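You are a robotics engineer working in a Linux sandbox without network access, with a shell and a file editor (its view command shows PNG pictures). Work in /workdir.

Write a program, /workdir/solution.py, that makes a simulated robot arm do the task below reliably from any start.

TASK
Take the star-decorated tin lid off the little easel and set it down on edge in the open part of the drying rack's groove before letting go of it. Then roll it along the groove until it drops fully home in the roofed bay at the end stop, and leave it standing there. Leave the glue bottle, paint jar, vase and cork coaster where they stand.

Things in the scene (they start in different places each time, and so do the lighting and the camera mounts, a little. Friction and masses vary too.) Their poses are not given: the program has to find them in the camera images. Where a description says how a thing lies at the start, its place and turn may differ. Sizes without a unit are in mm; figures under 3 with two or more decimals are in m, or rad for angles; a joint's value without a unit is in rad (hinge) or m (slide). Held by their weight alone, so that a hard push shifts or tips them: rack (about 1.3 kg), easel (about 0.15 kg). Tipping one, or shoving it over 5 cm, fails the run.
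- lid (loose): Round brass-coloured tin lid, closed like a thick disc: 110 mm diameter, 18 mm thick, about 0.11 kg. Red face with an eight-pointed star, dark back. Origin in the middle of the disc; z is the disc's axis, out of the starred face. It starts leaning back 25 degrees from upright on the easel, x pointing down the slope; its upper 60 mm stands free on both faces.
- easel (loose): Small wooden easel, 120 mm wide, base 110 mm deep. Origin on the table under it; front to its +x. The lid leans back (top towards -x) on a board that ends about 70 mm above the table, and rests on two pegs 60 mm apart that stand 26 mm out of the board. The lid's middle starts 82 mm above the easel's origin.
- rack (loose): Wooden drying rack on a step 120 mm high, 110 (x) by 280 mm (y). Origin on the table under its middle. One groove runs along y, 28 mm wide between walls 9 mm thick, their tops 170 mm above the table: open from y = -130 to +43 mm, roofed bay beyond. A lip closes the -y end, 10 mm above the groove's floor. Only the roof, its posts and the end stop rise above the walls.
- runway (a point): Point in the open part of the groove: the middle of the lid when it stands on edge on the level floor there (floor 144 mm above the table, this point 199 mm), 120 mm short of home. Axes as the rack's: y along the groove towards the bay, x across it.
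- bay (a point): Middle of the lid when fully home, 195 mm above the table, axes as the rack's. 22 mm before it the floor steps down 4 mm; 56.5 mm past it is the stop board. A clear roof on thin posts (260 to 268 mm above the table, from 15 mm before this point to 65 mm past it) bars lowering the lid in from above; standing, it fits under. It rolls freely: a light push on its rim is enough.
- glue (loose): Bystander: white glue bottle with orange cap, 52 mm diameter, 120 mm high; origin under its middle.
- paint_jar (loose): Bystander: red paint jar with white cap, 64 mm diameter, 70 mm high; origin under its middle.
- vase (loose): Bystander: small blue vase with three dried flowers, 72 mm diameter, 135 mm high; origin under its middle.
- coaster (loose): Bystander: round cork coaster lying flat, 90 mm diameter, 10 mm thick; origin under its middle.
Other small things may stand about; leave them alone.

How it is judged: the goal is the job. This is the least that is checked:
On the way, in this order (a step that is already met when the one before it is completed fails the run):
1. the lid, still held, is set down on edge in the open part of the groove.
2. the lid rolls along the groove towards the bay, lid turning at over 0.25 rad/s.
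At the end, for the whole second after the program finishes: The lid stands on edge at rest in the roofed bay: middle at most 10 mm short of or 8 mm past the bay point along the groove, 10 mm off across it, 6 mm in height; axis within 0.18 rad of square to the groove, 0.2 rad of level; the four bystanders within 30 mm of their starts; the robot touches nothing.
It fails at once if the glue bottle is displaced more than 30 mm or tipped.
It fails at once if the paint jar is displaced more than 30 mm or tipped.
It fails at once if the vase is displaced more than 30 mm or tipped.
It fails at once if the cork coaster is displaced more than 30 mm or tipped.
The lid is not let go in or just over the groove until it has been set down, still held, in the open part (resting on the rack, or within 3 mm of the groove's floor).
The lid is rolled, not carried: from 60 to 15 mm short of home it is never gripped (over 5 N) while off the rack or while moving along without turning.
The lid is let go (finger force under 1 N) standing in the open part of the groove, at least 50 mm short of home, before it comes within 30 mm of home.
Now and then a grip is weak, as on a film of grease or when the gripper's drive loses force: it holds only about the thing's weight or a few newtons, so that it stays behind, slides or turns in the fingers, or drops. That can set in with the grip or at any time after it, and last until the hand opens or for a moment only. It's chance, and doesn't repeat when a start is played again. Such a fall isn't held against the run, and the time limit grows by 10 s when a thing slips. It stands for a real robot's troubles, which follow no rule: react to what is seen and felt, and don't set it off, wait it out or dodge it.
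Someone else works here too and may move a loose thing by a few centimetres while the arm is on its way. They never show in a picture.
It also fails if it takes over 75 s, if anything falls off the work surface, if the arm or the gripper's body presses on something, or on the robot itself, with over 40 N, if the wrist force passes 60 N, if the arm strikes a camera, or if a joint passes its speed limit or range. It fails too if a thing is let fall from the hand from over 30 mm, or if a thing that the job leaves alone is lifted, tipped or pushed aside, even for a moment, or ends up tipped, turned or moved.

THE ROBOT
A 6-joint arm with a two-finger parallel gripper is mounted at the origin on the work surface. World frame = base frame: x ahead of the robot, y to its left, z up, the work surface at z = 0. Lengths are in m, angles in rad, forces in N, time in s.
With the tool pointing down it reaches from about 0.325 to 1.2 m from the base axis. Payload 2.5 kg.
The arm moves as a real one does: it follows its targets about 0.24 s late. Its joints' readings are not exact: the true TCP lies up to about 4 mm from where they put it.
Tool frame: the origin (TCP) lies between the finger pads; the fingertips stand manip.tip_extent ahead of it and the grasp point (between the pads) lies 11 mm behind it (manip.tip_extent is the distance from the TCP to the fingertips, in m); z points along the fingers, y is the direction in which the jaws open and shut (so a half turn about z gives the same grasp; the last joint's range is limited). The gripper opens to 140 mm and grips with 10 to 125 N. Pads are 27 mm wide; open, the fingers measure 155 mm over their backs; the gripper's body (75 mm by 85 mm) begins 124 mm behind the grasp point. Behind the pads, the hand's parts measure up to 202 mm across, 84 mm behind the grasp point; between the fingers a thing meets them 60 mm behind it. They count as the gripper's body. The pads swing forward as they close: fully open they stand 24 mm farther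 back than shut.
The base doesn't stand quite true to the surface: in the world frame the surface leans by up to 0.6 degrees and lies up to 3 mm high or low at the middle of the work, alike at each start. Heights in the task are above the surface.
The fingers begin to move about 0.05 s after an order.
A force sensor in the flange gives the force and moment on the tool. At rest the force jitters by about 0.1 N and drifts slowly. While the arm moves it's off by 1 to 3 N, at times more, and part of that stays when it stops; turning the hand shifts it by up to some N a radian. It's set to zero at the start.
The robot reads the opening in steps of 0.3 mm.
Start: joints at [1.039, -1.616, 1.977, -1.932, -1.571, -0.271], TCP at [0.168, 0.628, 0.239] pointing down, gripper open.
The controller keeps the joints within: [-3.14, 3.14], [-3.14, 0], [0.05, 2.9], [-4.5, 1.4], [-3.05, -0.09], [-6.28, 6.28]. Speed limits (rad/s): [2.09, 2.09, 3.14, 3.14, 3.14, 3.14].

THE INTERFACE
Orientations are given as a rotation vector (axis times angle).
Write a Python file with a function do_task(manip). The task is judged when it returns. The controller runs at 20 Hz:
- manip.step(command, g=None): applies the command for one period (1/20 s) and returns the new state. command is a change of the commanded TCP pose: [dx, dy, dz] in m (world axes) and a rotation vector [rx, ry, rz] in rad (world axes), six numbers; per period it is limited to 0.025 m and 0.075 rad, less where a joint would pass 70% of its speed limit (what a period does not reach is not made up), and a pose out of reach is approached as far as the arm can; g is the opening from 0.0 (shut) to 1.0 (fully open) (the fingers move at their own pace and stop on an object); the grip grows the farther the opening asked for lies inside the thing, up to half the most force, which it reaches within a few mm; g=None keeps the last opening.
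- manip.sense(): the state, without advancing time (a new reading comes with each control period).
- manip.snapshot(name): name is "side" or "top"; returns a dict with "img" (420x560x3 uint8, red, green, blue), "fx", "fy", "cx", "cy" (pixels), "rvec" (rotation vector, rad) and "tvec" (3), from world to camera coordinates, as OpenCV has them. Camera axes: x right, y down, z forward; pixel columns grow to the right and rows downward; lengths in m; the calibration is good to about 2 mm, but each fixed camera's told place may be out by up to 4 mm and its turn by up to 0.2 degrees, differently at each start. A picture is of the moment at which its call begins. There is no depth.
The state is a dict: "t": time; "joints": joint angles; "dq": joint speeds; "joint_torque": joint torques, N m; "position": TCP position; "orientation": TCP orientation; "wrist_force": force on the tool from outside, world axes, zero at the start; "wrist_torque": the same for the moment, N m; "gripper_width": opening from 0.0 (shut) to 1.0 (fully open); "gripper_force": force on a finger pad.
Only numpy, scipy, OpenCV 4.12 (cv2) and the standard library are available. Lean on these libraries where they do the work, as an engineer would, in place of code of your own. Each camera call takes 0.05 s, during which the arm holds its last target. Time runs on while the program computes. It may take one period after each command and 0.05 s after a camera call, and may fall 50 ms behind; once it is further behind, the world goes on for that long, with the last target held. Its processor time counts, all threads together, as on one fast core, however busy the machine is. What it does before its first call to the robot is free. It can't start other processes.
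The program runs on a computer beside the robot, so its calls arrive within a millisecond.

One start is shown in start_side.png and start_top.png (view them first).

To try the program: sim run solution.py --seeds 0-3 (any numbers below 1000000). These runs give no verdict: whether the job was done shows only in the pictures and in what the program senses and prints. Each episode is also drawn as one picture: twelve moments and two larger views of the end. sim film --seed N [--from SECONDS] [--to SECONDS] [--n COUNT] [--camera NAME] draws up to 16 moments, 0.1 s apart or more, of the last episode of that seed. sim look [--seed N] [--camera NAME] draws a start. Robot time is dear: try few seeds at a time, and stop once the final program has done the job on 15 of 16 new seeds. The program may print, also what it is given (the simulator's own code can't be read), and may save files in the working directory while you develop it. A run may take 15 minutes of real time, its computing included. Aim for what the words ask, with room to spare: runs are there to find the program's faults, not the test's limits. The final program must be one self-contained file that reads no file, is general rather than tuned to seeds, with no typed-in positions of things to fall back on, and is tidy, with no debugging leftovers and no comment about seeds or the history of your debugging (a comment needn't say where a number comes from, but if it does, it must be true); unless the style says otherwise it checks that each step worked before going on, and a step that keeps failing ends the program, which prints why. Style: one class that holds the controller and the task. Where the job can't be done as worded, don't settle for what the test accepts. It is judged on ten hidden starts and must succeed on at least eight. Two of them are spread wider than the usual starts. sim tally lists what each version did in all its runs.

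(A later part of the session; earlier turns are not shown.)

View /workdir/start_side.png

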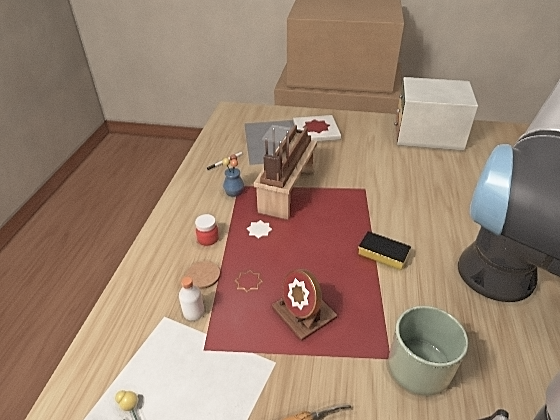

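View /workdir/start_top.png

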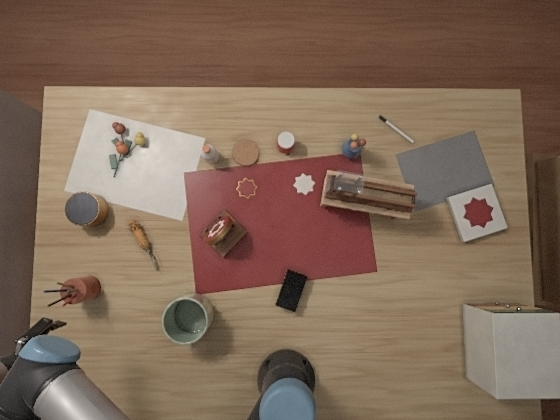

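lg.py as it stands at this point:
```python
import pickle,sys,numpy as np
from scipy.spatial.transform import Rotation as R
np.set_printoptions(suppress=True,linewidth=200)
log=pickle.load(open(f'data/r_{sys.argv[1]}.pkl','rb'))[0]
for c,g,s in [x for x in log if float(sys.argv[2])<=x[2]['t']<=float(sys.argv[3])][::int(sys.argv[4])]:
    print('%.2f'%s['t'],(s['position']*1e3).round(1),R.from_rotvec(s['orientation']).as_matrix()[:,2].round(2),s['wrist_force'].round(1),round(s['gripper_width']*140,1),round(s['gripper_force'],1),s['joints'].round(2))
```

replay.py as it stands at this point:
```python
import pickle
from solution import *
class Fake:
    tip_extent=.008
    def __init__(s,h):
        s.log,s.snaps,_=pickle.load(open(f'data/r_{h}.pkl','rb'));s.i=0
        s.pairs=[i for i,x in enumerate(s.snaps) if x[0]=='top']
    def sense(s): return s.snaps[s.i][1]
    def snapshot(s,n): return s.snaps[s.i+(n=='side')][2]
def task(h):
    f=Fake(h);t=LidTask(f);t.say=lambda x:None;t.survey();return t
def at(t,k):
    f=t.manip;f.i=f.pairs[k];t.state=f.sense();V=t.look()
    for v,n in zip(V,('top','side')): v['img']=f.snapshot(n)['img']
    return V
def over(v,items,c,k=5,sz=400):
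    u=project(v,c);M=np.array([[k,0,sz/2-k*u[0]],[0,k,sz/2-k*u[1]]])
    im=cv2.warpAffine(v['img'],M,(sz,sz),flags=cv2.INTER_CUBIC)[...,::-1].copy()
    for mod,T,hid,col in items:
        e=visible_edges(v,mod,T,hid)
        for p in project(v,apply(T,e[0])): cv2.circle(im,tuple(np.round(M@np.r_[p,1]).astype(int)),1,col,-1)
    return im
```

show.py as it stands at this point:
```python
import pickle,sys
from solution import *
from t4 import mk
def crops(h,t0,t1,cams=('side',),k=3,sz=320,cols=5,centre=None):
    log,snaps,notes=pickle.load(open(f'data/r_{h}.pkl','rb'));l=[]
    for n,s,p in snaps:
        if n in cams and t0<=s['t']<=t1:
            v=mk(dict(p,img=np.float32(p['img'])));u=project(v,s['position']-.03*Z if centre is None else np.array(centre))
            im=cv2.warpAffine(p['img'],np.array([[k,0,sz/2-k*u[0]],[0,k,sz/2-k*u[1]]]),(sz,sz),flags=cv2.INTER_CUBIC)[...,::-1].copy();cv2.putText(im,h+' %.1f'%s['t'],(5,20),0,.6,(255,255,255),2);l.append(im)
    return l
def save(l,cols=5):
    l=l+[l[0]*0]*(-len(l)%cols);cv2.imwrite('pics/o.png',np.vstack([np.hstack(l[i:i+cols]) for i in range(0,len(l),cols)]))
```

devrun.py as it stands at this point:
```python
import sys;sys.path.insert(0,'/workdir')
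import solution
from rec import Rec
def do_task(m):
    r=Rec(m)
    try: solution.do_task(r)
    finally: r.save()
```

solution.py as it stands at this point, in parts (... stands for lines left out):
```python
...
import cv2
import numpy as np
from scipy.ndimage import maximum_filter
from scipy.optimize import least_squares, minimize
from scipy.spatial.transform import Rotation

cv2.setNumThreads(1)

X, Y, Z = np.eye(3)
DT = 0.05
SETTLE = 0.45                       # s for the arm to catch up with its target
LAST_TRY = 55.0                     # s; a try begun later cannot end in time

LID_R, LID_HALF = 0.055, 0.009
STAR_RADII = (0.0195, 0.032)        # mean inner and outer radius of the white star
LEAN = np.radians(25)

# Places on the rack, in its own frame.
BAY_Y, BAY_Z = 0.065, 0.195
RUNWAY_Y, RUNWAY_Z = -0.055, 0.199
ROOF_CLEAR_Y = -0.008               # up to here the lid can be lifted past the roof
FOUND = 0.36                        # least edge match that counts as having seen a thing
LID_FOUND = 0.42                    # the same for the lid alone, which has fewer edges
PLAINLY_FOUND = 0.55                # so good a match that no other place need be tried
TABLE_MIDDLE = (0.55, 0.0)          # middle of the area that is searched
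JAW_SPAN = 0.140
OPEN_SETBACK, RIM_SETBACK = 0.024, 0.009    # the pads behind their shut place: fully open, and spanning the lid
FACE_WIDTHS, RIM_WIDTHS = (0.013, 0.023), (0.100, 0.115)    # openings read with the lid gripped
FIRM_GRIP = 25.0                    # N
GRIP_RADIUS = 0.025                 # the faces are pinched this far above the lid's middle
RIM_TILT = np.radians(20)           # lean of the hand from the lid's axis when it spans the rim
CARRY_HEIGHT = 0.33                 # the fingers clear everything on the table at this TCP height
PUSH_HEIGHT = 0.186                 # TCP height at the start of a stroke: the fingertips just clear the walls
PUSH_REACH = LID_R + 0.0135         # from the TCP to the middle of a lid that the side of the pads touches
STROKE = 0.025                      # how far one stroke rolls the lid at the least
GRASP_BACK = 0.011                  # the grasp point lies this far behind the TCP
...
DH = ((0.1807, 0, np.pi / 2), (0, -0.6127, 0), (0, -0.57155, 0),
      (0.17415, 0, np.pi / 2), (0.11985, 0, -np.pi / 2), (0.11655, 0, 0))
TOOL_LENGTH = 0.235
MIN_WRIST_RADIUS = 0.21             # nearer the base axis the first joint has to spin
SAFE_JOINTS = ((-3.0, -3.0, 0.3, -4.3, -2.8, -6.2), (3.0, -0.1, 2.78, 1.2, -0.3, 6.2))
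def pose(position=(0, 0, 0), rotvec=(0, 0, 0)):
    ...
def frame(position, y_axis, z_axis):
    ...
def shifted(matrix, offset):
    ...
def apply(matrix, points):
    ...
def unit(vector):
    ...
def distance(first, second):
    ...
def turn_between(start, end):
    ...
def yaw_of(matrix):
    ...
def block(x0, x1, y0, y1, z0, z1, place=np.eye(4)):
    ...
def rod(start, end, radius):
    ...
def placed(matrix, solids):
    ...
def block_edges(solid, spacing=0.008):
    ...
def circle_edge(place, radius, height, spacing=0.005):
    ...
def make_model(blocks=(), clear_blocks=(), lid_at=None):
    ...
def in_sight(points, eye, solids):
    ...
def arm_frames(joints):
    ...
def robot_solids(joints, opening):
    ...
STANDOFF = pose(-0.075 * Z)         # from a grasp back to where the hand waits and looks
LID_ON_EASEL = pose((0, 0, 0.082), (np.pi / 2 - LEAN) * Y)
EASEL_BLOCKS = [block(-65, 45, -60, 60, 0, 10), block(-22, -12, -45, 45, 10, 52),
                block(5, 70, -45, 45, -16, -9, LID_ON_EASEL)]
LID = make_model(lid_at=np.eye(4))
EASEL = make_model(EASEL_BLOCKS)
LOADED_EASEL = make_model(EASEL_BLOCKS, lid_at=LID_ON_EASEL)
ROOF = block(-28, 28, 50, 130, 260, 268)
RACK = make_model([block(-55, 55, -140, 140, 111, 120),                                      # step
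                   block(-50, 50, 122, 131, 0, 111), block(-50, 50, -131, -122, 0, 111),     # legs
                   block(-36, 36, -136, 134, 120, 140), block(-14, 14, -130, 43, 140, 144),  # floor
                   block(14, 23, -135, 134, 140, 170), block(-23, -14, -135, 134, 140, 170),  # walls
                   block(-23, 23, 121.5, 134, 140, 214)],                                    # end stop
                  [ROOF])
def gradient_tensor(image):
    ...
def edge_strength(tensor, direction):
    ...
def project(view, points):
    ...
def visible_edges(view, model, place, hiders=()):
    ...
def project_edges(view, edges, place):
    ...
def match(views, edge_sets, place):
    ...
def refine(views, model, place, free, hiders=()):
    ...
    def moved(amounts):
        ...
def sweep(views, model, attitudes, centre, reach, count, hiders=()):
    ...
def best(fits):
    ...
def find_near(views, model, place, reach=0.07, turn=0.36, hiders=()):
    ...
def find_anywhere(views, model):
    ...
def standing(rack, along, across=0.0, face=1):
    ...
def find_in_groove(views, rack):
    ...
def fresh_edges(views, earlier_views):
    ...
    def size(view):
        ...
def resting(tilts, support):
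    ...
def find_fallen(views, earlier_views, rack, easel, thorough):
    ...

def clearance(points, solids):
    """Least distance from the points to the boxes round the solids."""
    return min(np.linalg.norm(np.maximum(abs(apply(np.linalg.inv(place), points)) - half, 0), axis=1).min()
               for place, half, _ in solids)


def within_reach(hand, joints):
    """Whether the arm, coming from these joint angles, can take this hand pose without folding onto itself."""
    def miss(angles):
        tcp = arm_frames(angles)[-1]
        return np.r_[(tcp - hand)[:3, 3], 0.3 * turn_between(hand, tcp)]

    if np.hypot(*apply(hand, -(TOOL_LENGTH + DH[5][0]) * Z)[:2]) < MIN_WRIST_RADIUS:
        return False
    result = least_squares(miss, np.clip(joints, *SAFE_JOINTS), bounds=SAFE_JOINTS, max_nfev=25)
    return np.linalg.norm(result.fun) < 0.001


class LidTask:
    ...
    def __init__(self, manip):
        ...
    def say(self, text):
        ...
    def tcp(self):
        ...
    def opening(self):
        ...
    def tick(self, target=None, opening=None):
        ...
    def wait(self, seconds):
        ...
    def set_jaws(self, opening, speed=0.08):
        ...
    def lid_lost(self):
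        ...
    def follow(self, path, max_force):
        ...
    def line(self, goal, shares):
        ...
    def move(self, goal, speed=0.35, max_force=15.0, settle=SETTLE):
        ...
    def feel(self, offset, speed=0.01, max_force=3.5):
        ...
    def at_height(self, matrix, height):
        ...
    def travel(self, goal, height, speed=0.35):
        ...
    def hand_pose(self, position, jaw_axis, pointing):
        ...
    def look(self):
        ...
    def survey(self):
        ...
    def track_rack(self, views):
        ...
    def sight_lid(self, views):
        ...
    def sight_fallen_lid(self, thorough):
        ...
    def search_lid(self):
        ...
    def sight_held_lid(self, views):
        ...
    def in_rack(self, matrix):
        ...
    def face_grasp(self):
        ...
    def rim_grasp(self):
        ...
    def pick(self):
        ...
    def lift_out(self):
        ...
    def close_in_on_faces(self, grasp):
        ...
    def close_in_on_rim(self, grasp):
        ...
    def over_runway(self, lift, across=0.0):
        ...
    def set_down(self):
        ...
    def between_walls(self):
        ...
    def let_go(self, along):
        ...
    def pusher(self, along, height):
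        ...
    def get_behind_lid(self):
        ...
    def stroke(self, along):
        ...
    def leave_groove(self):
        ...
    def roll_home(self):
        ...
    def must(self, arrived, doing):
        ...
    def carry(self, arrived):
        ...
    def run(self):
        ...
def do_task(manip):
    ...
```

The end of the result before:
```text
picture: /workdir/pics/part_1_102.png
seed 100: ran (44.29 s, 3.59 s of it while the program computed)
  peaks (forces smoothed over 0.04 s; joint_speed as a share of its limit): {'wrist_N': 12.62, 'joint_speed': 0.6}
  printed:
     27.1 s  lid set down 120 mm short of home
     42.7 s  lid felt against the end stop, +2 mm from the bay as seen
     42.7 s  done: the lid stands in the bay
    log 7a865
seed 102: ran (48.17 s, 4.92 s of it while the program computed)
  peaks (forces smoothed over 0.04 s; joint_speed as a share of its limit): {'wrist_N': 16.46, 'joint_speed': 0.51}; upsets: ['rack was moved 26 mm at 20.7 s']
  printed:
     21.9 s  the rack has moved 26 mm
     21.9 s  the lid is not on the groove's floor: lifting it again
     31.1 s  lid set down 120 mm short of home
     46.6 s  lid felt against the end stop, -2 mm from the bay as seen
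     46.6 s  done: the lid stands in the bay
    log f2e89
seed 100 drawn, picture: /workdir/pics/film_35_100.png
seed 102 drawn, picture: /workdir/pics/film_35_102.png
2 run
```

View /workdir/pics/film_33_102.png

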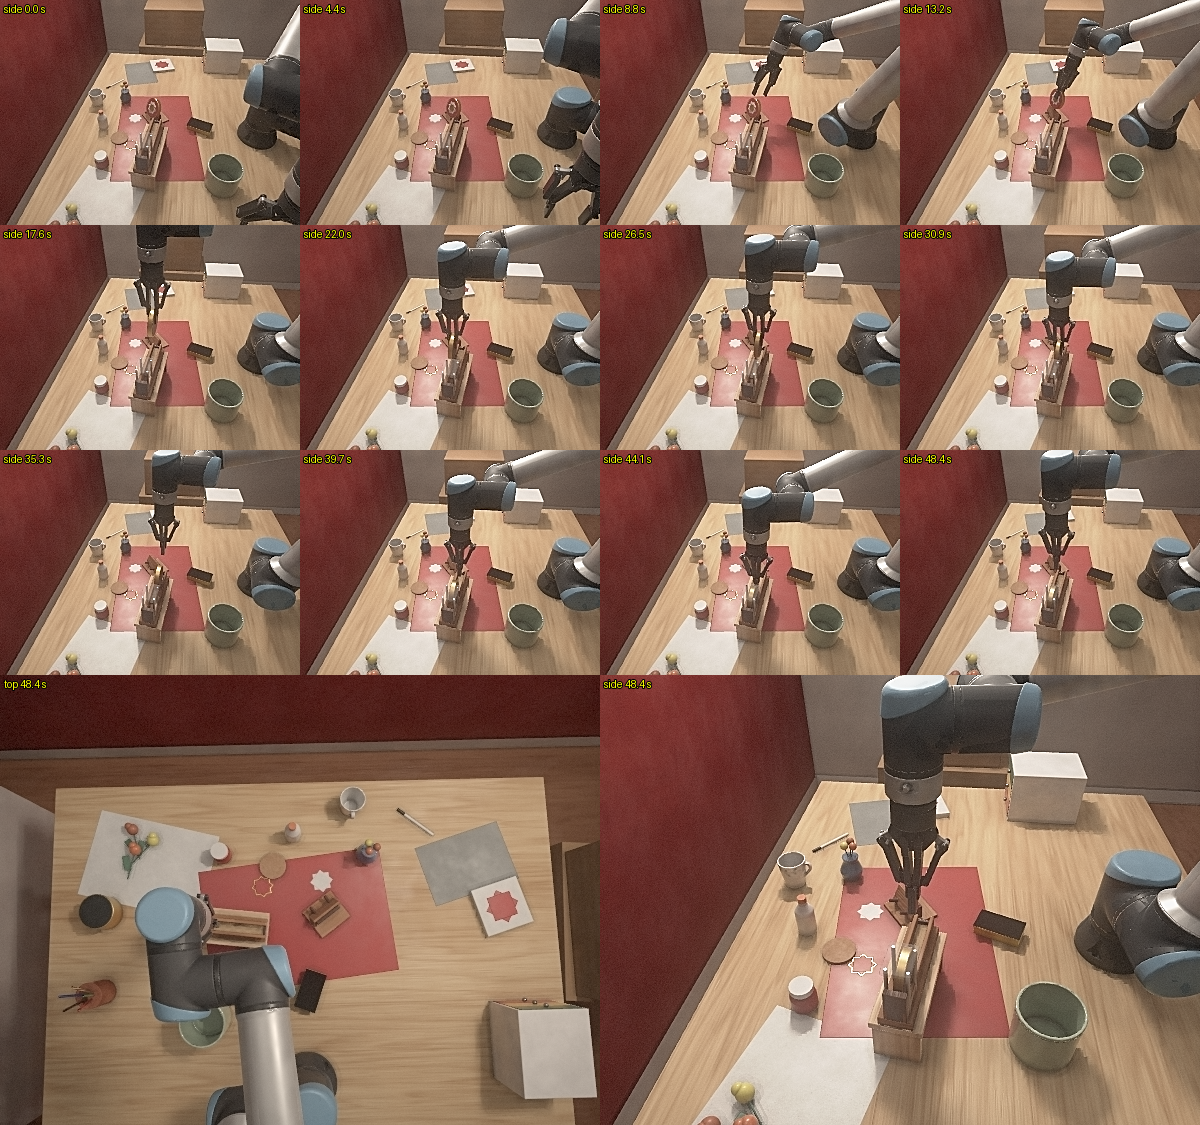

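```bash
cd /workdir; python3 lg.py 7a865 8 20 6 | cut -c1-90; python3 - <<'E'
import pickle,numpy as np
import cv2
W=1500;im=np.full((800,W,3),255,np.uint8)
for k,(h,a) in enumerate((('7a865',30.5),('f2e89',34.5))):
    log=[s for c,g,s in pickle.load(open(f'data/r_{h}.pkl','rb'))[0] if a<s['t']<a+11.5]
    t=np.array([s['t']-a for s in log])*130
    for y,col in(([ (s['position'][2]-.186)*4000 for s in log],(0,150,0)),([-(s['wrist_torque'][0]-log[0]['wrist_torque'][0])/.235*150 for s in log],(0,0,255)),([(s['position'][1]-log[0]['position'][1])*2000 for s in log],(255,0,0))):
        cv2.polylines(im,[np.int32(np.c_[t,400*k+370-np.clip(y,-25,360)])],False,col,2)
    cv2.line(im,(0,400*k+370-90),(W,400*k+370-90),(150,150,150))
cv2.imwrite('pics/o.png',im)
E
```

View /workdir/pics/o.png

```text
8.01 [ 415.9 -226.2  211.2] [ 0.4   0.13 -0.91] [1.5 1.2 1. ] 70.1 0.0 [-1.25 -2.12  2.43 
8.31 [ 415.5 -224.9  168.5] [ 0.4   0.13 -0.91] [2.5 1.1 0.6] 70.1 0.0 [-1.25 -2.08  2.49 
8.61 [ 415.4 -224.7  163.2] [ 0.4   0.13 -0.91] [1.2 1.4 1.3] 70.1 0.0 [-1.25 -2.08  2.5  
8.91 [ 415.4 -224.7  162.7] [ 0.4   0.13 -0.91] [1.6 1.3 1. ] 70.1 0.0 [-1.25 -2.07  2.5  
9.21 [ 416.7 -229.1  162.7] [ 0.4   0.13 -0.91] [1.7 1.1 1.6] 70.1 0.0 [-1.25 -2.06  2.5  
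9.51 [ 420.7 -242.9  162.7] [ 0.4   0.13 -0.91] [1.2 1.7 0.7] 70.1 0.0 [-1.25 -2.03  2.48 
9.81 [ 423.4 -252.2  162.6] [ 0.4   0.13 -0.91] [1.4 1.7 1.2] 70.1 0.0 [-1.25 -2.01  2.47 
10.29 [ 423.9 -253.7  162.6] [ 0.4   0.13 -0.91] [1.1 1.5 0.9] 70.1 0.0 [-1.25 -2.    2.47
10.59 [ 424.8 -253.6  160.5] [ 0.4   0.13 -0.91] [1.  1.2 2. ] 70.1 0.0 [-1.25 -2.    2.47
10.89 [ 429.7 -252.5  149.4] [ 0.4   0.13 -0.91] [0.4 1.9 2. ] 70.1 0.0 [-1.24 -1.98  2.48
11.19 [ 438.  -250.6  130.6] [ 0.4   0.13 -0.91] [1.7 1.8 0.9] 70.1 0.0 [-1.21 -1.94  2.5 
11.49 [ 446.5 -248.5  111.1] [ 0.4   0.13 -0.91] [2.4 1.4 1.6] 70.1 0.0 [-1.19 -1.9   2.52
11.79 [ 452.1 -247.    98.2] [ 0.4   0.13 -0.91] [0.9 1.5 1.1] 70.1 0.0 [-1.18 -1.87  2.54
12.09 [ 453.6 -246.7   95. ] [ 0.4   0.13 -0.91] [1.2 0.5 0.9] 70.1 0.0 [-1.17 -1.86  2.54
12.59 [ 453.7 -246.6   94.6] [ 0.4   0.13 -0.91] [0.7 0.8 1.5] 62.4 0.0 [-1.17 -1.86  2.54
12.89 [ 453.7 -246.6   94.6] [ 0.4   0.13 -0.91] [1.3 0.5 1.2] 39.2 0.0 [-1.17 -1.86  2.54
13.19 [ 454.1 -246.9   95. ] [ 0.4   0.13 -0.91] [0.9 2.  7.4] 17.3 42.8 [-1.17 -1.86  2.5
13.49 [ 454.1 -247.    95.1] [ 0.4   0.13 -0.91] [0.8 1.8 8.6] 16.9 60.8 [-1.17 -1.86  2.5
13.79 [ 453.2 -246.8   95.8] [ 0.4   0.13 -0.91] [3.1 0.9 0.1] 16.9 60.7 [-1.17 -1.86  2.5
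14.09 [ 446.9 -248.8  109.7] [ 0.4   0.13 -0.91] [ 2.7  1.4 -0.6] 16.9 60.7 [-1.19 -1.89  
14.39 [ 436.5 -252.3  133.3] [ 0.4   0.13 -0.91] [1.9 1.8 0.1] 16.9 60.7 [-1.22 -1.95  2.5
14.69 [ 430.5 -254.   146.7] [ 0.4   0.13 -0.91] [1.2 1.5 0.1] 16.9 60.7 [-1.24 -1.97  2.4
15.09 [ 429.5 -254.   151.1] [ 0.4   0.13 -0.91] [ 0.5  0.9 -1.3] 16.9 60.7 [-1.24 -1.98  
15.39 [ 429.6 -254.4  180.7] [ 0.4   0.13 -0.91] [ 1.4  1.6 -1.4] 16.9 60.7 [-1.24 -2.01  
15.69 [ 429.9 -255.2  242.7] [ 0.4   0.13 -0.91] [ 1.   1.5 -0.9] 16.9 60.7 [-1.24 -2.06  
15.99 [ 429.9 -255.2  310.8] [ 0.4   0.13 -0.91] [ 1.3  0.9 -0.1] 16.9 60.7 [-1.24 -2.1   
16.29 [ 429.7 -254.6  353. ] [ 0.4   0.13 -0.91] [1.1 1.5 0.7] 16.9 60.7 [-1.24 -2.11  2.1
16.59 [ 431.6 -249.9  361.8] [ 0.4   0.12 -0.91] [1.9 1.4 0.1] 16.9 60.7 [-1.22 -2.11  2.1
16.89 [ 440.2 -230.2  362.6] [ 0.38  0.11 -0.92] [ 0.8  1.3 -0.4] 16.9 60.7 [-1.16 -2.12  
17.19 [ 454.8 -191.4  362.5] [ 0.35  0.09 -0.93] [ 1.   0.2 -0.4] 16.9 60.7 [-1.04 -2.14  
17.49 [ 470.6 -132.2  362.4] [ 0.3   0.07 -0.95] [ 1.5 -0.3 -0.7] 16.9 60.7 [-0.86 -2.14  
17.79 [480.3 -55.9 362.4] [ 0.24  0.05 -0.97] [1.9 2.4 1.9] 16.9 60.7 [-0.63 -2.13  2.16 -
18.09 [477.3  27.5 362.6] [ 0.18  0.03 -0.98] [ 1.2  2.2 -1.3] 16.9 60.7 [-0.39 -2.11  2.1
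18.39 [461.5 103.6 362.7] [ 0.12  0.01 -0.99] [ 1.8 -0.1 -1.2] 16.9 60.7 [-0.18 -2.07  2.1
18.69 [439.9 161.8 362.7] [ 0.06  0.01 -1.  ] [ 1.2  0.7 -0.6] 16.9 60.7 [-0.03 -2.04  2.0
18.99 [421.  198.8 362.8] [ 0.02  0.   -1.  ] [ 0.1  1.6 -0.4] 16.9 60.7 [ 0.06 -2.02  2.0
19.29 [410.6 216.  362.8] [ 0.  0. -1.] [ 0.2  0.2 -0.8] 16.9 60.7 [ 0.1  -2.01  2.05 -1.6
19.59 [408.4 219.4 362.8] [ 0. -0. -1.] [ 0.2  0.1 -0.3] 16.9 60.7 [ 0.11 -2.01  2.05 -1.6
19.89 [408.2 219.7 362.8] [-0. -0. -1.] [ 0.3  0.2 -0.3] 16.9 60.7 [ 0.11 -2.01  2.05 -1.6
```

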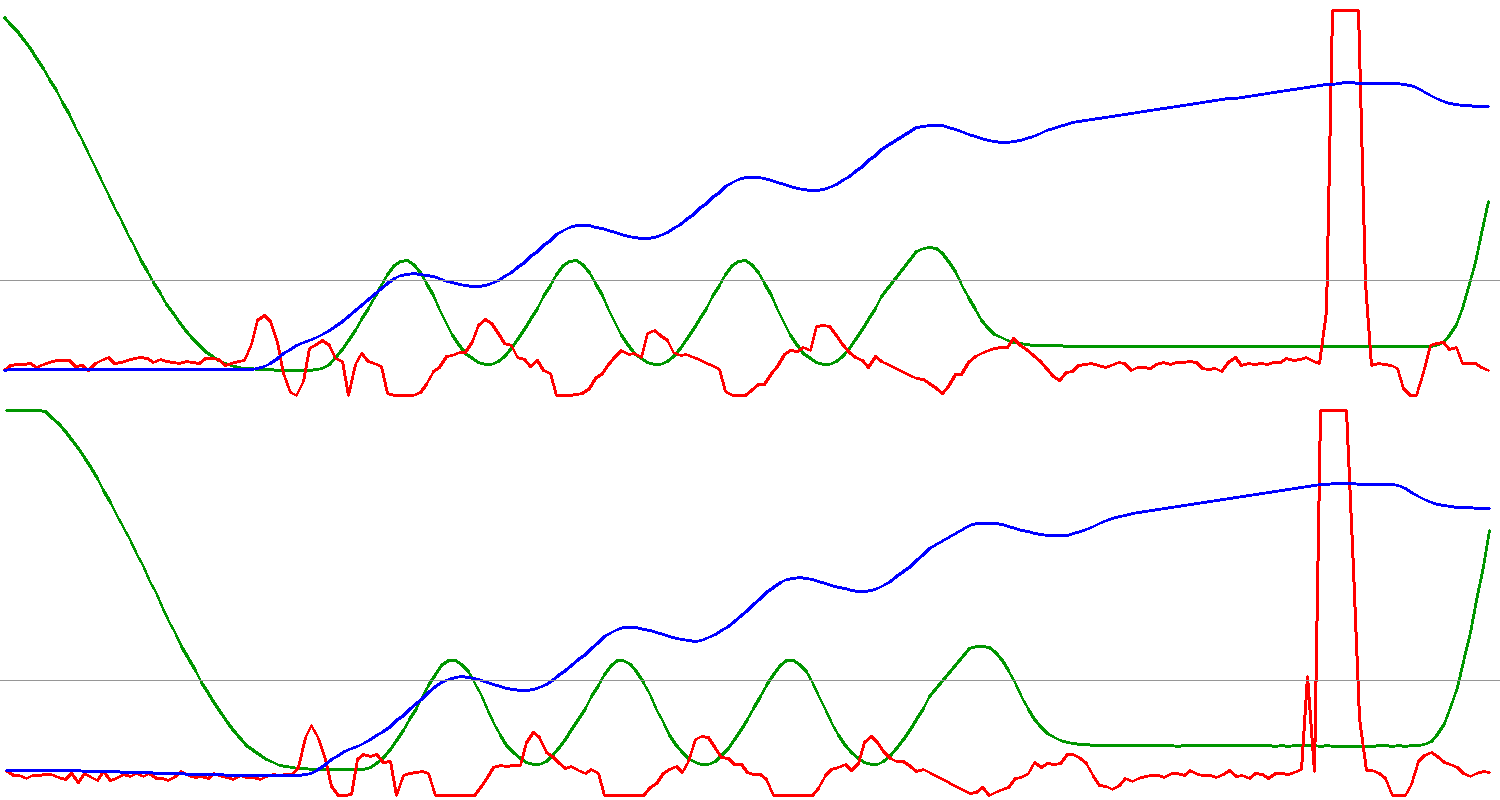

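```bash
cd /workdir; cat > t8.py <<'E'
from replay import *
from show import save
t=task('7a865');print(t.easel[:3,3],yaw_of(t.easel),t.pixel_shifts);l=[]
e0=t.easel
for k in(0,1):
    V=at(t,k);s,e=find_near(V,LOADED_EASEL,e0);print(s,e[:3,3],yaw_of(e),refine(V,LOADED_EASEL,e0,(0,1,5))[0])
    for v in V: l+=[over(v,[(LOADED_EASEL,e0,[],(0,255,0))],e0[:3,3]+.05*Z),over(v,[(LOADED_EASEL,e,[],(0,255,0))],e0[:3,3]+.05*Z)]
save(l,4)
E
python3 t8.py
```

View /workdir/pics/o.png

```text
[ 0.45959911 -0.24197376  0.        ] 0.31835135610745063 [[ 0.8160412   0.42803796]
 [-0.80573385  2.15025697]]
0.6272703427511472 [ 0.45953686 -0.24396353  0.        ] 0.2942336150677277 0.6272703427511457
0.6318367328975308 [ 0.45939805 -0.24486867  0.        ] 0.3029196191644051 0.6318367328975242
```

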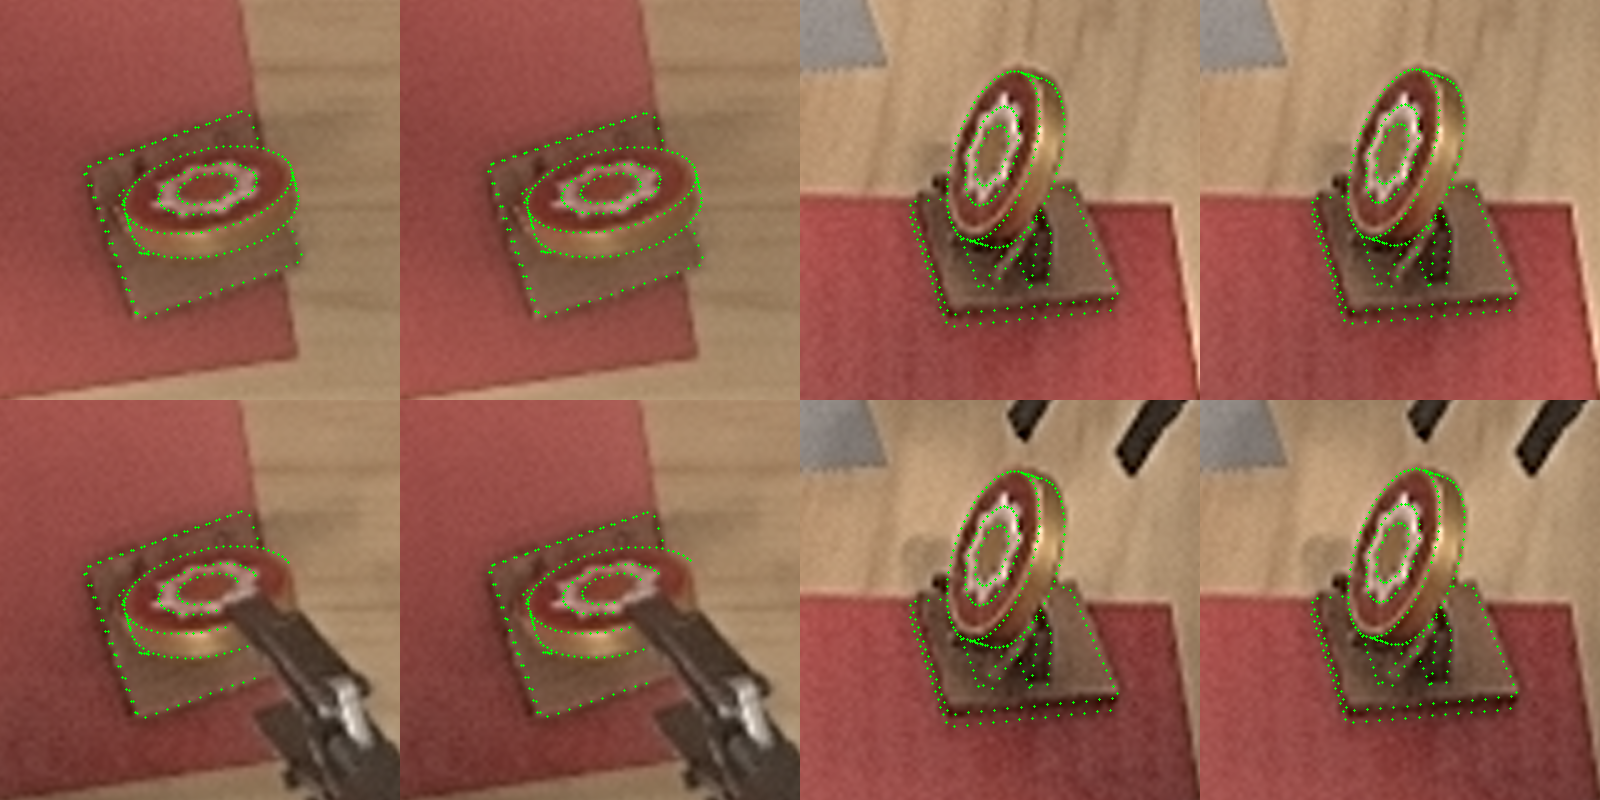

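```bash
cd /workdir; python3 - <<'E'
s=open('body.py').read()
def rep(a,b):
    global s
    assert s.count(a)==1,a
    s=s.replace(a,b)
i=s.index("    def move(");j=s.index("    def feel(")
s=s[:i]+'''    def smooth_path(self, goal, speed):
        """Poses that start and stop gently, slow enough for the controller not to cut the steps short."""
        def eased(count):
            return self.line(goal, (1 - np.cos(np.pi * np.arange(1, count + 1) / count)) / 2)

        length = distance(goal, self.target)
        angle = np.linalg.norm(turn_between(self.target, goal))
        base_turn = 20 * abs(np.diff([base_angle(hand) for hand in eased(20)])).max()
        seconds = max(np.pi / 2 * length / speed, 1.8 * np.sqrt(length), max(np.pi / 2 * angle, base_turn) / TURN_RATE)
        return eased(int(seconds / DT) + 1)

    def move(self, goal, speed=0.35, max_force=15.0, settle=SETTLE):
        """A smooth move at about this top speed; gives False if it is stopped on the way."""
        rest = [goal] * round(settle / DT)
        if not self.follow(self.smooth_path(goal, speed) + rest, max_force):
            return False
        tcp = self.tcp()
        if settle >= SETTLE and (distance(tcp, goal) > 0.0025 or np.linalg.norm(turn_between(tcp, goal)) > 0.015):
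            self.wait(0.3)              # steps were cut short all the same: take up what is left
            self.target = self.tcp()
            return self.follow(self.smooth_path(goal, speed) + rest, max_force)
        return True

'''+s[j:]
rep('''def within_reach''','''def wrist_place(hand):
    return apply(hand, -(TOOL_LENGTH + DH[5][0]) * Z)


def base_angle(hand):
    """Angle of the first joint for a hand pose."""
    x, y, _ = wrist_place(hand)
    return np.arctan2(y, x) - np.arcsin(min(1, DH[3][0] / np.hypot(x, y)))


def within_reach''')
rep("np.hypot(*apply(hand, -(TOOL_LENGTH + DH[5][0]) * Z)[:2])","np.hypot(*wrist_place(hand)[:2])")
open('body.py','w').write(s)
h=open('head.py').read()
h=h.replace("LAST_TRY =","TURN_RATE = 1.1                     # rad/s, for the hand and for the first joint\nLAST_TRY =")
open('head.py','w').write(h)
E
cat head.py body.py > solution.py; awk 'length>120{print FILENAME": "FNR}' solution.py; python3 -c "
from solution import *
q=[1.039,-1.616,1.977,-1.932,-1.571,-0.271];print(base_angle(arm_frames(q)[-1]))"; sim run solution.py --seeds 200-207
```

```text
1.0389999999999997
seed 200: ran (41.47 s, 4.42 s of it while the program computed)
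  peaks (forces smoothed over 0.04 s; joint_speed as a share of its limit): {'wrist_N': 13.58, 'joint_speed': 0.44}
  printed:
     24.4 s  lid set down 119 mm short of home
     39.9 s  lid felt against the end stop, -1 mm from the bay as seen
     39.9 s  done: the lid stands in the bay
seed 201: ran (43.68 s, 4.53 s of it while the program computed)
  peaks (forces smoothed over 0.04 s; joint_speed as a share of its limit): {'wrist_N': 14.32, 'joint_speed': 0.52}
  printed:
     26.5 s  lid set down 121 mm short of home
     42.1 s  lid felt against the end stop, -3 mm from the bay as seen
     42.1 s  done: the lid stands in the bay
seed 202: ran (44.82 s, 4.87 s of it while the program computed)
  peaks (forces smoothed over 0.04 s; joint_speed as a share of its limit): {'wrist_N': 15.27, 'joint_speed': 0.43}
  printed:
     27.3 s  lid set down 121 mm short of home
     43.3 s  lid felt against the end stop, -3 mm from the bay as seen
     43.3 s  done: the lid stands in the bay
seed 203: ran (41.55 s, 4.45 s of it while the program computed)
  peaks (forces smoothed over 0.04 s; joint_speed as a share of its limit): {'wrist_N': 14.81, 'joint_speed': 0.43}
  printed:
     24.7 s  lid set down 120 mm short of home
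     40.0 s  lid felt against the end stop, -3 mm from the bay as seen
     40.0 s  done: the lid stands in the bay
seed 204: ran (42.33 s, 3.98 s of it while the program computed)
  peaks (forces smoothed over 0.04 s; joint_speed as a share of its limit): {'wrist_N': 16.82, 'joint_speed': 0.52}
  printed:
     25.1 s  lid set down 120 mm short of home
     40.8 s  lid felt against the end stop, +2 mm from the bay as seen
     40.8 s  done: the lid stands in the bay
seed 205: ran (43.44 s, 4.19 s of it while the program computed)
  peaks (forces smoothed over 0.04 s; joint_speed as a share of its limit): {'wrist_N': 16.05, 'joint_speed': 0.5}; upsets: ['rack was moved 21 mm at 26.4 s']
  printed:
     27.7 s  the rack has moved 22 mm
     27.7 s  lid set down 99 mm short of home
     41.9 s  lid felt against the end stop, -4 mm from the bay as seen
     41.9 s  done: the lid stands in the bay
seed 206: ran (41.21 s, 3.96 s of it while the program computed)
  peaks (forces smoothed over 0.04 s; joint_speed as a share of its limit): {'wrist_N': 19.67, 'joint_speed': 0.46}
  printed:
     24.3 s  lid set down 120 mm short of home
     39.6 s  lid felt against the end stop, -1 mm from the bay as seen
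     39.6 s  done: the lid stands in the bay
seed 207: ran (45.09 s, 4.24 s of it while the program computed)
  peaks (forces smoothed over 0.04 s; joint_speed as a share of its limit): {'wrist_N': 14.01, 'joint_speed': 0.46}; upsets: ['rack was moved 16 mm at 21.6 s']
  printed:
     22.1 s  the rack has moved 16 mm
     28.3 s  lid set down 119 mm short of home
     43.6 s  lid felt against the end stop, -4 mm from the bay as seen
     43.6 s  done: the lid stands in the bay
seed 200 drawn, picture: /workdir/pics/film_43_200.png
seed 201 drawn, picture: /workdir/pics/film_43_201.png
seed 202 drawn, picture: /workdir/pics/film_43_202.png
seed 203 drawn, picture: /workdir/pics/film_43_203.png
seed 204 drawn, picture: /workdir/pics/film_43_204.png
seed 205 drawn, picture: /workdir/pics/film_43_205.png
seed 206 drawn, picture: /workdir/pics/film_43_206.png
seed 207 drawn, picture: /workdir/pics/film_43_207.png
8 run
```

```bash
cd /workdir; sim run solution.py --seeds 208-215 | grep -v drawn; python3 - <<'E'
import cv2,glob,numpy as np
l=[]
for s in range(200,216):
    im=cv2.imread(glob.glob(f'pics/film_*_{s}.png')[0])[675:,600:]
    c=cv2.resize(im[60:400,130:470],(420,420),interpolation=cv2.INTER_CUBIC);cv2.putText(c,str(s),(5,25),0,.8,(255,255,255),2);l.append(c)
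cv2.imwrite('pics/o.png',np.vstack([np.hstack(l[i:i+4]) for i in range(0,16,4)]))
E
```

View /workdir/pics/o.png

```text
seed 208: ran (42.33 s, 4.47 s of it while the program computed)
  peaks (forces smoothed over 0.04 s; joint_speed as a share of its limit): {'wrist_N': 16.92, 'joint_speed': 0.43}
  printed:
     25.1 s  lid set down 119 mm short of home
     40.7 s  lid felt against the end stop, +0 mm from the bay as seen
     40.7 s  done: the lid stands in the bay
seed 209: ran (41.03 s, 4.23 s of it while the program computed)
  peaks (forces smoothed over 0.04 s; joint_speed as a share of its limit): {'wrist_N': 16.49, 'joint_speed': 0.38}
  printed:
     23.5 s  lid set down 120 mm short of home
     39.5 s  lid felt against the end stop, +3 mm from the bay as seen
     39.5 s  done: the lid stands in the bay
seed 210: ran (41.84 s, 4.69 s of it while the program computed)
  peaks (forces smoothed over 0.04 s; joint_speed as a share of its limit): {'wrist_N': 16.81, 'joint_speed': 0.34}
  printed:
     24.2 s  lid set down 120 mm short of home
     40.2 s  lid felt against the end stop, +4 mm from the bay as seen
     40.2 s  done: the lid stands in the bay
seed 211: ran (41.48 s, 4.12 s of it while the program computed)
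  peaks (forces smoothed over 0.04 s; joint_speed as a share of its limit): {'wrist_N': 15.13, 'joint_speed': 0.48}
  printed:
     24.3 s  lid set down 120 mm short of home
     39.9 s  lid felt against the end stop, -0 mm from the bay as seen
     39.9 s  done: the lid stands in the bay
seed 212: ran (40.71 s, 4.26 s of it while the program computed)
  peaks (forces smoothed over 0.04 s; joint_speed as a share of its limit): {'wrist_N': 12.48, 'joint_speed': 0.41}
  printed:
     23.8 s  lid set down 120 mm short of home
     39.1 s  lid felt against the end stop, -3 mm from the bay as seen
     39.1 s  done: the lid stands in the bay
seed 213: ran (12.82 s, 2.82 s of it while the program computed)
  peaks (forces smoothed over 0.04 s; joint_speed as a share of its limit): {'wrist_N': 23.37, 'joint_speed': 0.25}
  printed:
     11.5 s  giving up: the hand ran into something while carrying the lid
seed 214: ran (49.06 s, 4.86 s of it while the program computed)
  peaks (forces smoothed over 0.04 s; joint_speed as a share of its limit): {'wrist_N': 16.26, 'joint_speed': 0.41}; upsets: ['rack was moved 24 mm at 21.6 s']
  printed:
     22.3 s  the rack has moved 27 mm
     22.3 s  the lid is not on the groove's floor: lifting it again
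     31.2 s  lid set down 120 mm short of home
     47.5 s  lid felt against the end stop, -4 mm from the bay as seen
     47.5 s  done: the lid stands in the bay
seed 215: ran (59.69 s, 5.04 s of it while the program computed)
  peaks (forces smoothed over 0.04 s; joint_speed as a share of its limit): {'wrist_N': 15.62, 'joint_speed': 0.45}; upsets: ['rack was moved 25 mm at 31.4 s']
  printed:
     14.3 s  the grip is weak: putting the lid back
     19.1 s  the lid is not in hand: looking for it
     33.7 s  the rack has moved 27 mm
     33.7 s  the lid is not on the groove's floor: lifting it again
     42.7 s  lid set down 121 mm short of home
     58.1 s  lid felt against the end stop, -6 mm from the bay as seen
     58.1 s  done: the lid stands in the bay
8 run
```

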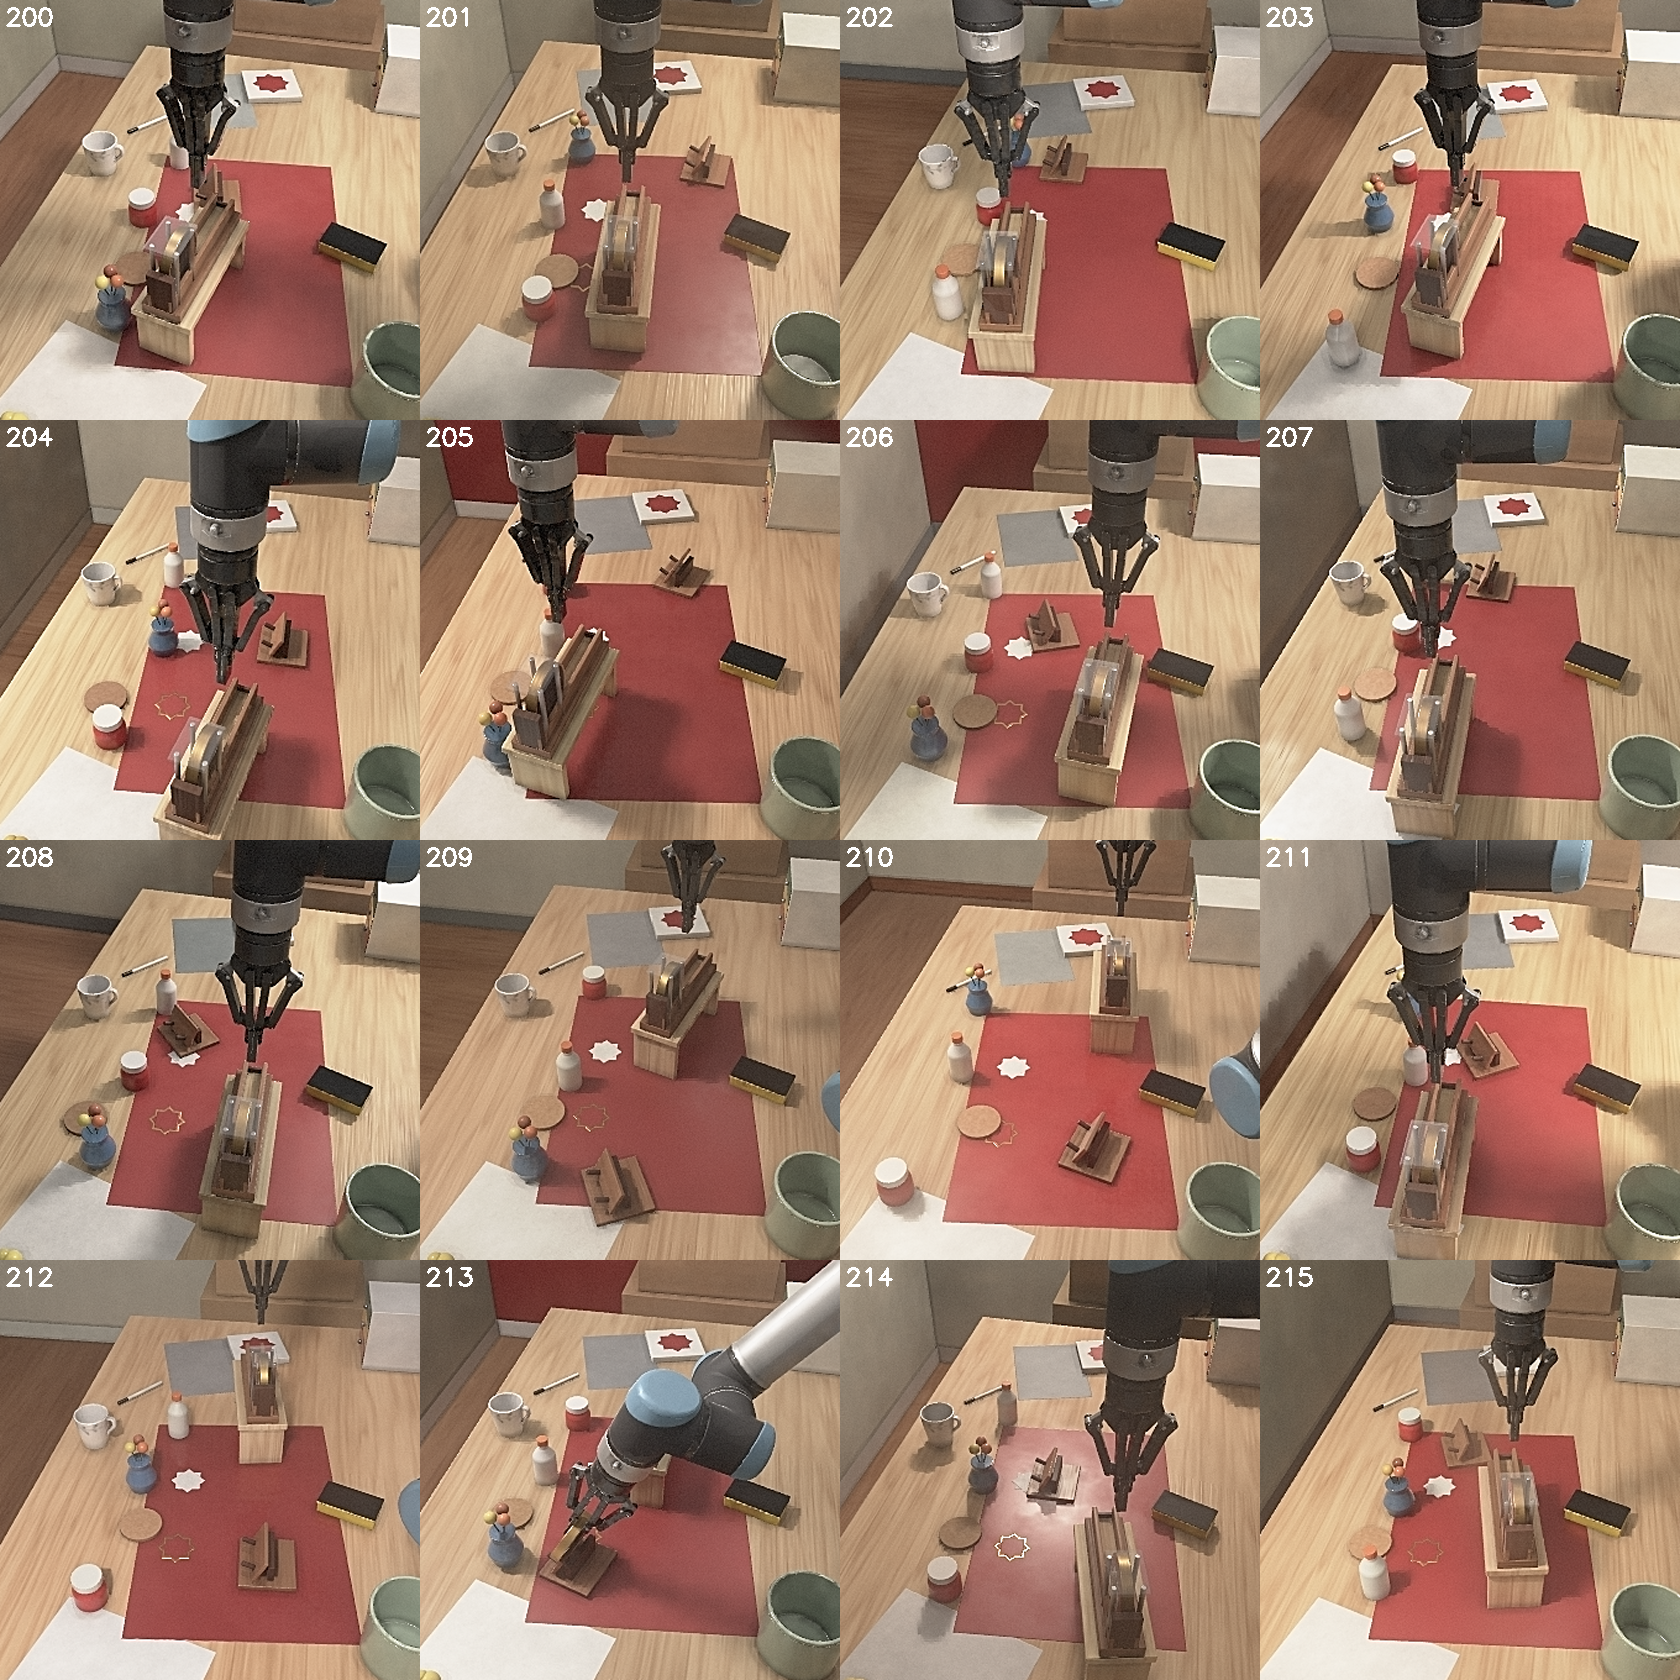

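```bash
cd /workdir; sim run devrun.py --seeds 213,215 | tee out.txt; h=$(grep -m1 'log ' out.txt | awk '{print $2}'); python3 lg.py $h 9.6 12.5 1 | cut -c1-85
```

```text
seed 213: ran (39.76 s, 4.06 s of it while the program computed)
  peaks (forces smoothed over 0.04 s; joint_speed as a share of its limit): {'wrist_N': 20.45, 'joint_speed': 0.25}
  printed:
     23.0 s  lid set down 121 mm short of home
     38.2 s  lid felt against the end stop, -3 mm from the bay as seen
     38.2 s  done: the lid stands in the bay
    log 754ce
seed 215: ran (48.84 s, 4.54 s of it while the program computed)
  peaks (forces smoothed over 0.04 s; joint_speed as a share of its limit): {'wrist_N': 15.41, 'joint_speed': 0.45}; upsets: ['rack was moved 25 mm at 20.7 s']
  printed:
     23.0 s  the rack has moved 26 mm
     23.0 s  the lid is not on the groove's floor: lifting it again
     32.0 s  lid set down 120 mm short of home
     47.3 s  lid felt against the end stop, -6 mm from the bay as seen
     47.3 s  done: the lid stands in the bay
    log e78e5
seed 213 drawn, picture: /workdir/pics/film_53_213.png
seed 215 drawn, picture: /workdir/pics/film_53_215.png
2 run
9.60 [633.3 210.   94.7] [ 0.4  -0.13 -0.91] [-0.6 -0.2 -2.3] 66.4 0.0 [ 0.16 -1.52  
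9.65 [633.3 210.   94.7] [ 0.4  -0.13 -0.91] [-0.7 -0.2 -2. ] 62.4 0.0 [ 0.16 -1.52  
9.70 [633.3 210.   94.7] [ 0.4  -0.13 -0.91] [-0.5 -0.3 -2.2] 58.4 0.0 [ 0.16 -1.52  
9.75 [633.3 210.   94.7] [ 0.4  -0.13 -0.91] [-0.3 -0.1 -2.4] 54.8 0.0 [ 0.16 -1.52  
9.80 [633.3 210.   94.7] [ 0.4  -0.13 -0.91] [-0.8 -0.2 -2. ] 50.8 0.0 [ 0.16 -1.52  
9.85 [633.3 210.   94.7] [ 0.4  -0.13 -0.91] [-0.5 -0.2 -2.1] 46.8 0.0 [ 0.16 -1.52  
9.90 [633.3 210.   94.7] [ 0.4  -0.13 -0.91] [-0.6 -0.3 -2.3] 42.8 0.0 [ 0.16 -1.52  
9.95 [633.3 210.   94.7] [ 0.4  -0.13 -0.91] [-0.7 -0.1 -2.3] 39.2 0.0 [ 0.16 -1.52  
10.00 [633.3 210.   94.7] [ 0.4  -0.13 -0.91] [-0.6 -0.3 -2.2] 35.2 0.0 [ 0.16 -1.52 
10.05 [633.8 210.   95.3] [ 0.4  -0.13 -0.91] [ 1.1 -1.   2. ] 31.2 1.5 [ 0.16 -1.52 
10.10 [634.4 210.   95.9] [ 0.41 -0.13 -0.91] [ 0.8 -0.8  3.2] 27.6 2.3 [ 0.16 -1.52 
10.15 [634.8 210.   96.3] [ 0.41 -0.13 -0.9 ] [ 1.7 -0.5  4.9] 23.6 2.9 [ 0.16 -1.52 
10.20 [635.2 210.   96.7] [ 0.41 -0.13 -0.9 ] [ 1.8 -0.6  5.8] 19.9 3.3 [ 0.16 -1.52 
10.25 [635.3 210.   97. ] [ 0.41 -0.13 -0.9 ] [-0.8 -1.3 15.6] 16.9 39.2 [ 0.16 -1.52
10.30 [635.3 210.   97. ] [ 0.41 -0.13 -0.9 ] [-1.9 -1.2 17.8] 16.6 60.5 [ 0.16 -1.52
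10.35 [635.2 210.   97. ] [ 0.41 -0.13 -0.9 ] [-0.9 -1.2 16.6] 16.6 60.5 [ 0.16 -1.52
10.40 [635.2 210.   97. ] [ 0.41 -0.13 -0.9 ] [-0.7 -1.3 16.4] 16.6 60.5 [ 0.16 -1.52
10.45 [635.2 210.   97. ] [ 0.41 -0.13 -0.9 ] [-0.5 -1.2 16.6] 16.6 60.5 [ 0.16 -1.52
10.50 [635.2 210.   97. ] [ 0.41 -0.13 -0.9 ] [-0.8 -0.9 16.6] 16.6 60.5 [ 0.16 -1.52
10.55 [635.2 210.   97. ] [ 0.41 -0.13 -0.9 ] [-0.8 -1.  16.9] 16.6 60.5 [ 0.16 -1.52
10.60 [635.2 210.   97. ] [ 0.41 -0.13 -0.9 ] [-0.9 -1.1 16.5] 16.6 60.5 [ 0.16 -1.52
10.65 [635.2 210.   97. ] [ 0.41 -0.13 -0.9 ] [-0.8 -1.1 16.5] 16.6 60.5 [ 0.16 -1.52
10.70 [635.2 210.   97. ] [ 0.41 -0.13 -0.9 ] [ 0.5 -1.1 15.2] 16.6 60.5 [ 0.16 -1.52
10.75 [635.1 210.1  97.1] [ 0.41 -0.13 -0.9 ] [ 4.1 -0.8 10.5] 16.6 60.6 [ 0.16 -1.52
10.80 [634.8 210.2  97.2] [ 0.41 -0.13 -0.9 ] [ 2.7 -0.2  6.7] 16.6 60.6 [ 0.16 -1.52
10.85 [634.  210.3  97.4] [ 0.41 -0.13 -0.91] [ 1.6 -0.4  2.2] 16.6 60.7 [ 0.16 -1.52
10.90 [632.8 210.4  97.7] [ 0.4  -0.13 -0.91] [ 0.3 -0.4 -3.9] 16.6 60.9 [ 0.16 -1.52
10.95 [631.5 210.6  98.7] [ 0.4  -0.13 -0.91] [-0.4 -0.6 -4.8] 16.6 60.9 [ 0.16 -1.53
11.00 [630.4 210.8 100.7] [ 0.4  -0.13 -0.91] [ 0.2  0.1 -4.8] 16.6 60.9 [ 0.16 -1.53
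11.05 [629.3 211.2 103.3] [ 0.4  -0.13 -0.91] [-0.1 -0.8 -4.9] 16.6 60.9 [ 0.16 -1.54
11.10 [627.9 211.6 106.3] [ 0.4  -0.13 -0.91] [-0.7 -0.2 -4. ] 16.6 60.9 [ 0.16 -1.54
11.15 [626.4 212.1 109.8] [ 0.4  -0.13 -0.91] [-0.2  0.6 -3.9] 16.6 60.9 [ 0.16 -1.55
11.20 [624.7 212.7 113.5] [ 0.4  -0.13 -0.91] [-0.9 -0.5 -4.3] 16.6 60.9 [ 0.17 -1.56
11.25 [623.  213.2 117.5] [ 0.4  -0.13 -0.91] [ 0.7 -0.4 -4.8] 16.6 60.9 [ 0.17 -1.57
11.30 [621.2 213.8 121.6] [ 0.4  -0.13 -0.91] [ 0.6 -0.3 -4.3] 16.6 60.9 [ 0.17 -1.58
11.35 [619.4 214.4 125.7] [ 0.4  -0.13 -0.91] [-0.2 -0.3 -4.9] 16.6 60.9 [ 0.17 -1.59
11.40 [617.7 214.9 129.6] [ 0.4  -0.13 -0.91] [ 0.6  0.7 -3.9] 16.6 60.9 [ 0.17 -1.59
11.45 [616.  215.4 133.4] [ 0.4  -0.13 -0.91] [ 0.1  1.7 -3.3] 16.6 60.9 [ 0.17 -1.6 
11.50 [614.5 215.9 136.8] [ 0.4  -0.13 -0.91] [ 0.6  0.5 -3.3] 16.6 60.9 [ 0.17 -1.61
11.55 [613.2 216.3 139.8] [ 0.4  -0.13 -0.91] [-0.1  0.6 -3.2] 16.6 60.9 [ 0.18 -1.62
11.60 [612.1 216.7 142.4] [ 0.4  -0.13 -0.91] [ 0.   0.1 -3.7] 16.6 60.9 [ 0.18 -1.62
11.65 [611.2 217.  144.3] [ 0.4  -0.13 -0.91] [-0.4 -0.6 -4.1] 16.6 60.9 [ 0.18 -1.63
11.70 [610.5 217.2 145.8] [ 0.4  -0.13 -0.91] [-0.3 -0.4 -4.4] 16.6 60.9 [ 0.18 -1.63
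11.75 [610.  217.3 146.8] [ 0.4  -0.13 -0.91] [-0.1 -0.5 -3.9] 16.6 60.9 [ 0.18 -1.63
11.80 [609.7 217.4 147.5] [ 0.4  -0.13 -0.91] [ 0.2 -0.8 -3.6] 16.6 60.9 [ 0.18 -1.63
11.95 [609.2 217.5 148.5] [ 0.4  -0.13 -0.91] [ 0.2  0.1 -4.1] 16.6 60.9 [ 0.18 -1.63
12.00 [609.1 217.5 148.6] [ 0.4  -0.13 -0.91] [-0.3 -0.3 -4.2] 16.6 60.9 [ 0.18 -1.63
12.05 [609.  217.5 148.9] [ 0.4  -0.13 -0.91] [ 0.1 -0.2 -5.1] 16.6 60.9 [ 0.18 -1.64
12.10 [608.9 217.5 149.6] [ 0.4  -0.13 -0.91] [-0.  -0.2 -5.2] 16.6 60.9 [ 0.18 -1.64
12.15 [608.9 217.5 151. ] [ 0.4  -0.13 -0.91] [-0.2  0.1 -5.5] 16.6 60.9 [ 0.18 -1.64
12.20 [608.8 217.5 153.3] [ 0.4  -0.13 -0.91] [-1.2 -0.2 -5.6] 16.6 60.9 [ 0.18 -1.64
12.25 [608.8 217.5 156.6] [ 0.4  -0.13 -0.91] [ 0.2  0.8 -5.9] 16.6 60.9 [ 0.18 -1.65
12.30 [608.9 217.5 160.9] [ 0.4  -0.13 -0.91] [-1.2  0.  -5.9] 16.6 60.9 [ 0.18 -1.65
12.35 [608.9 217.5 166.4] [ 0.4  -0.13 -0.91] [-0.5  1.1 -5.7] 16.6 60.9 [ 0.18 -1.66
12.40 [609.  217.5 173. ] [ 0.4  -0.13 -0.91] [-0.2 -0.3 -4.8] 16.6 60.9 [ 0.18 -1.67
12.45 [609.2 217.6 180.6] [ 0.4  -0.13 -0.91] [-0.9 -0.1 -5.1] 16.6 60.9 [ 0.18 -1.68
12.50 [609.3 217.6 189.2] [ 0.4  -0.13 -0.91] [ 0.7 -0.5 -4. ] 16.6 60.9 [ 0.18 -1.69
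```

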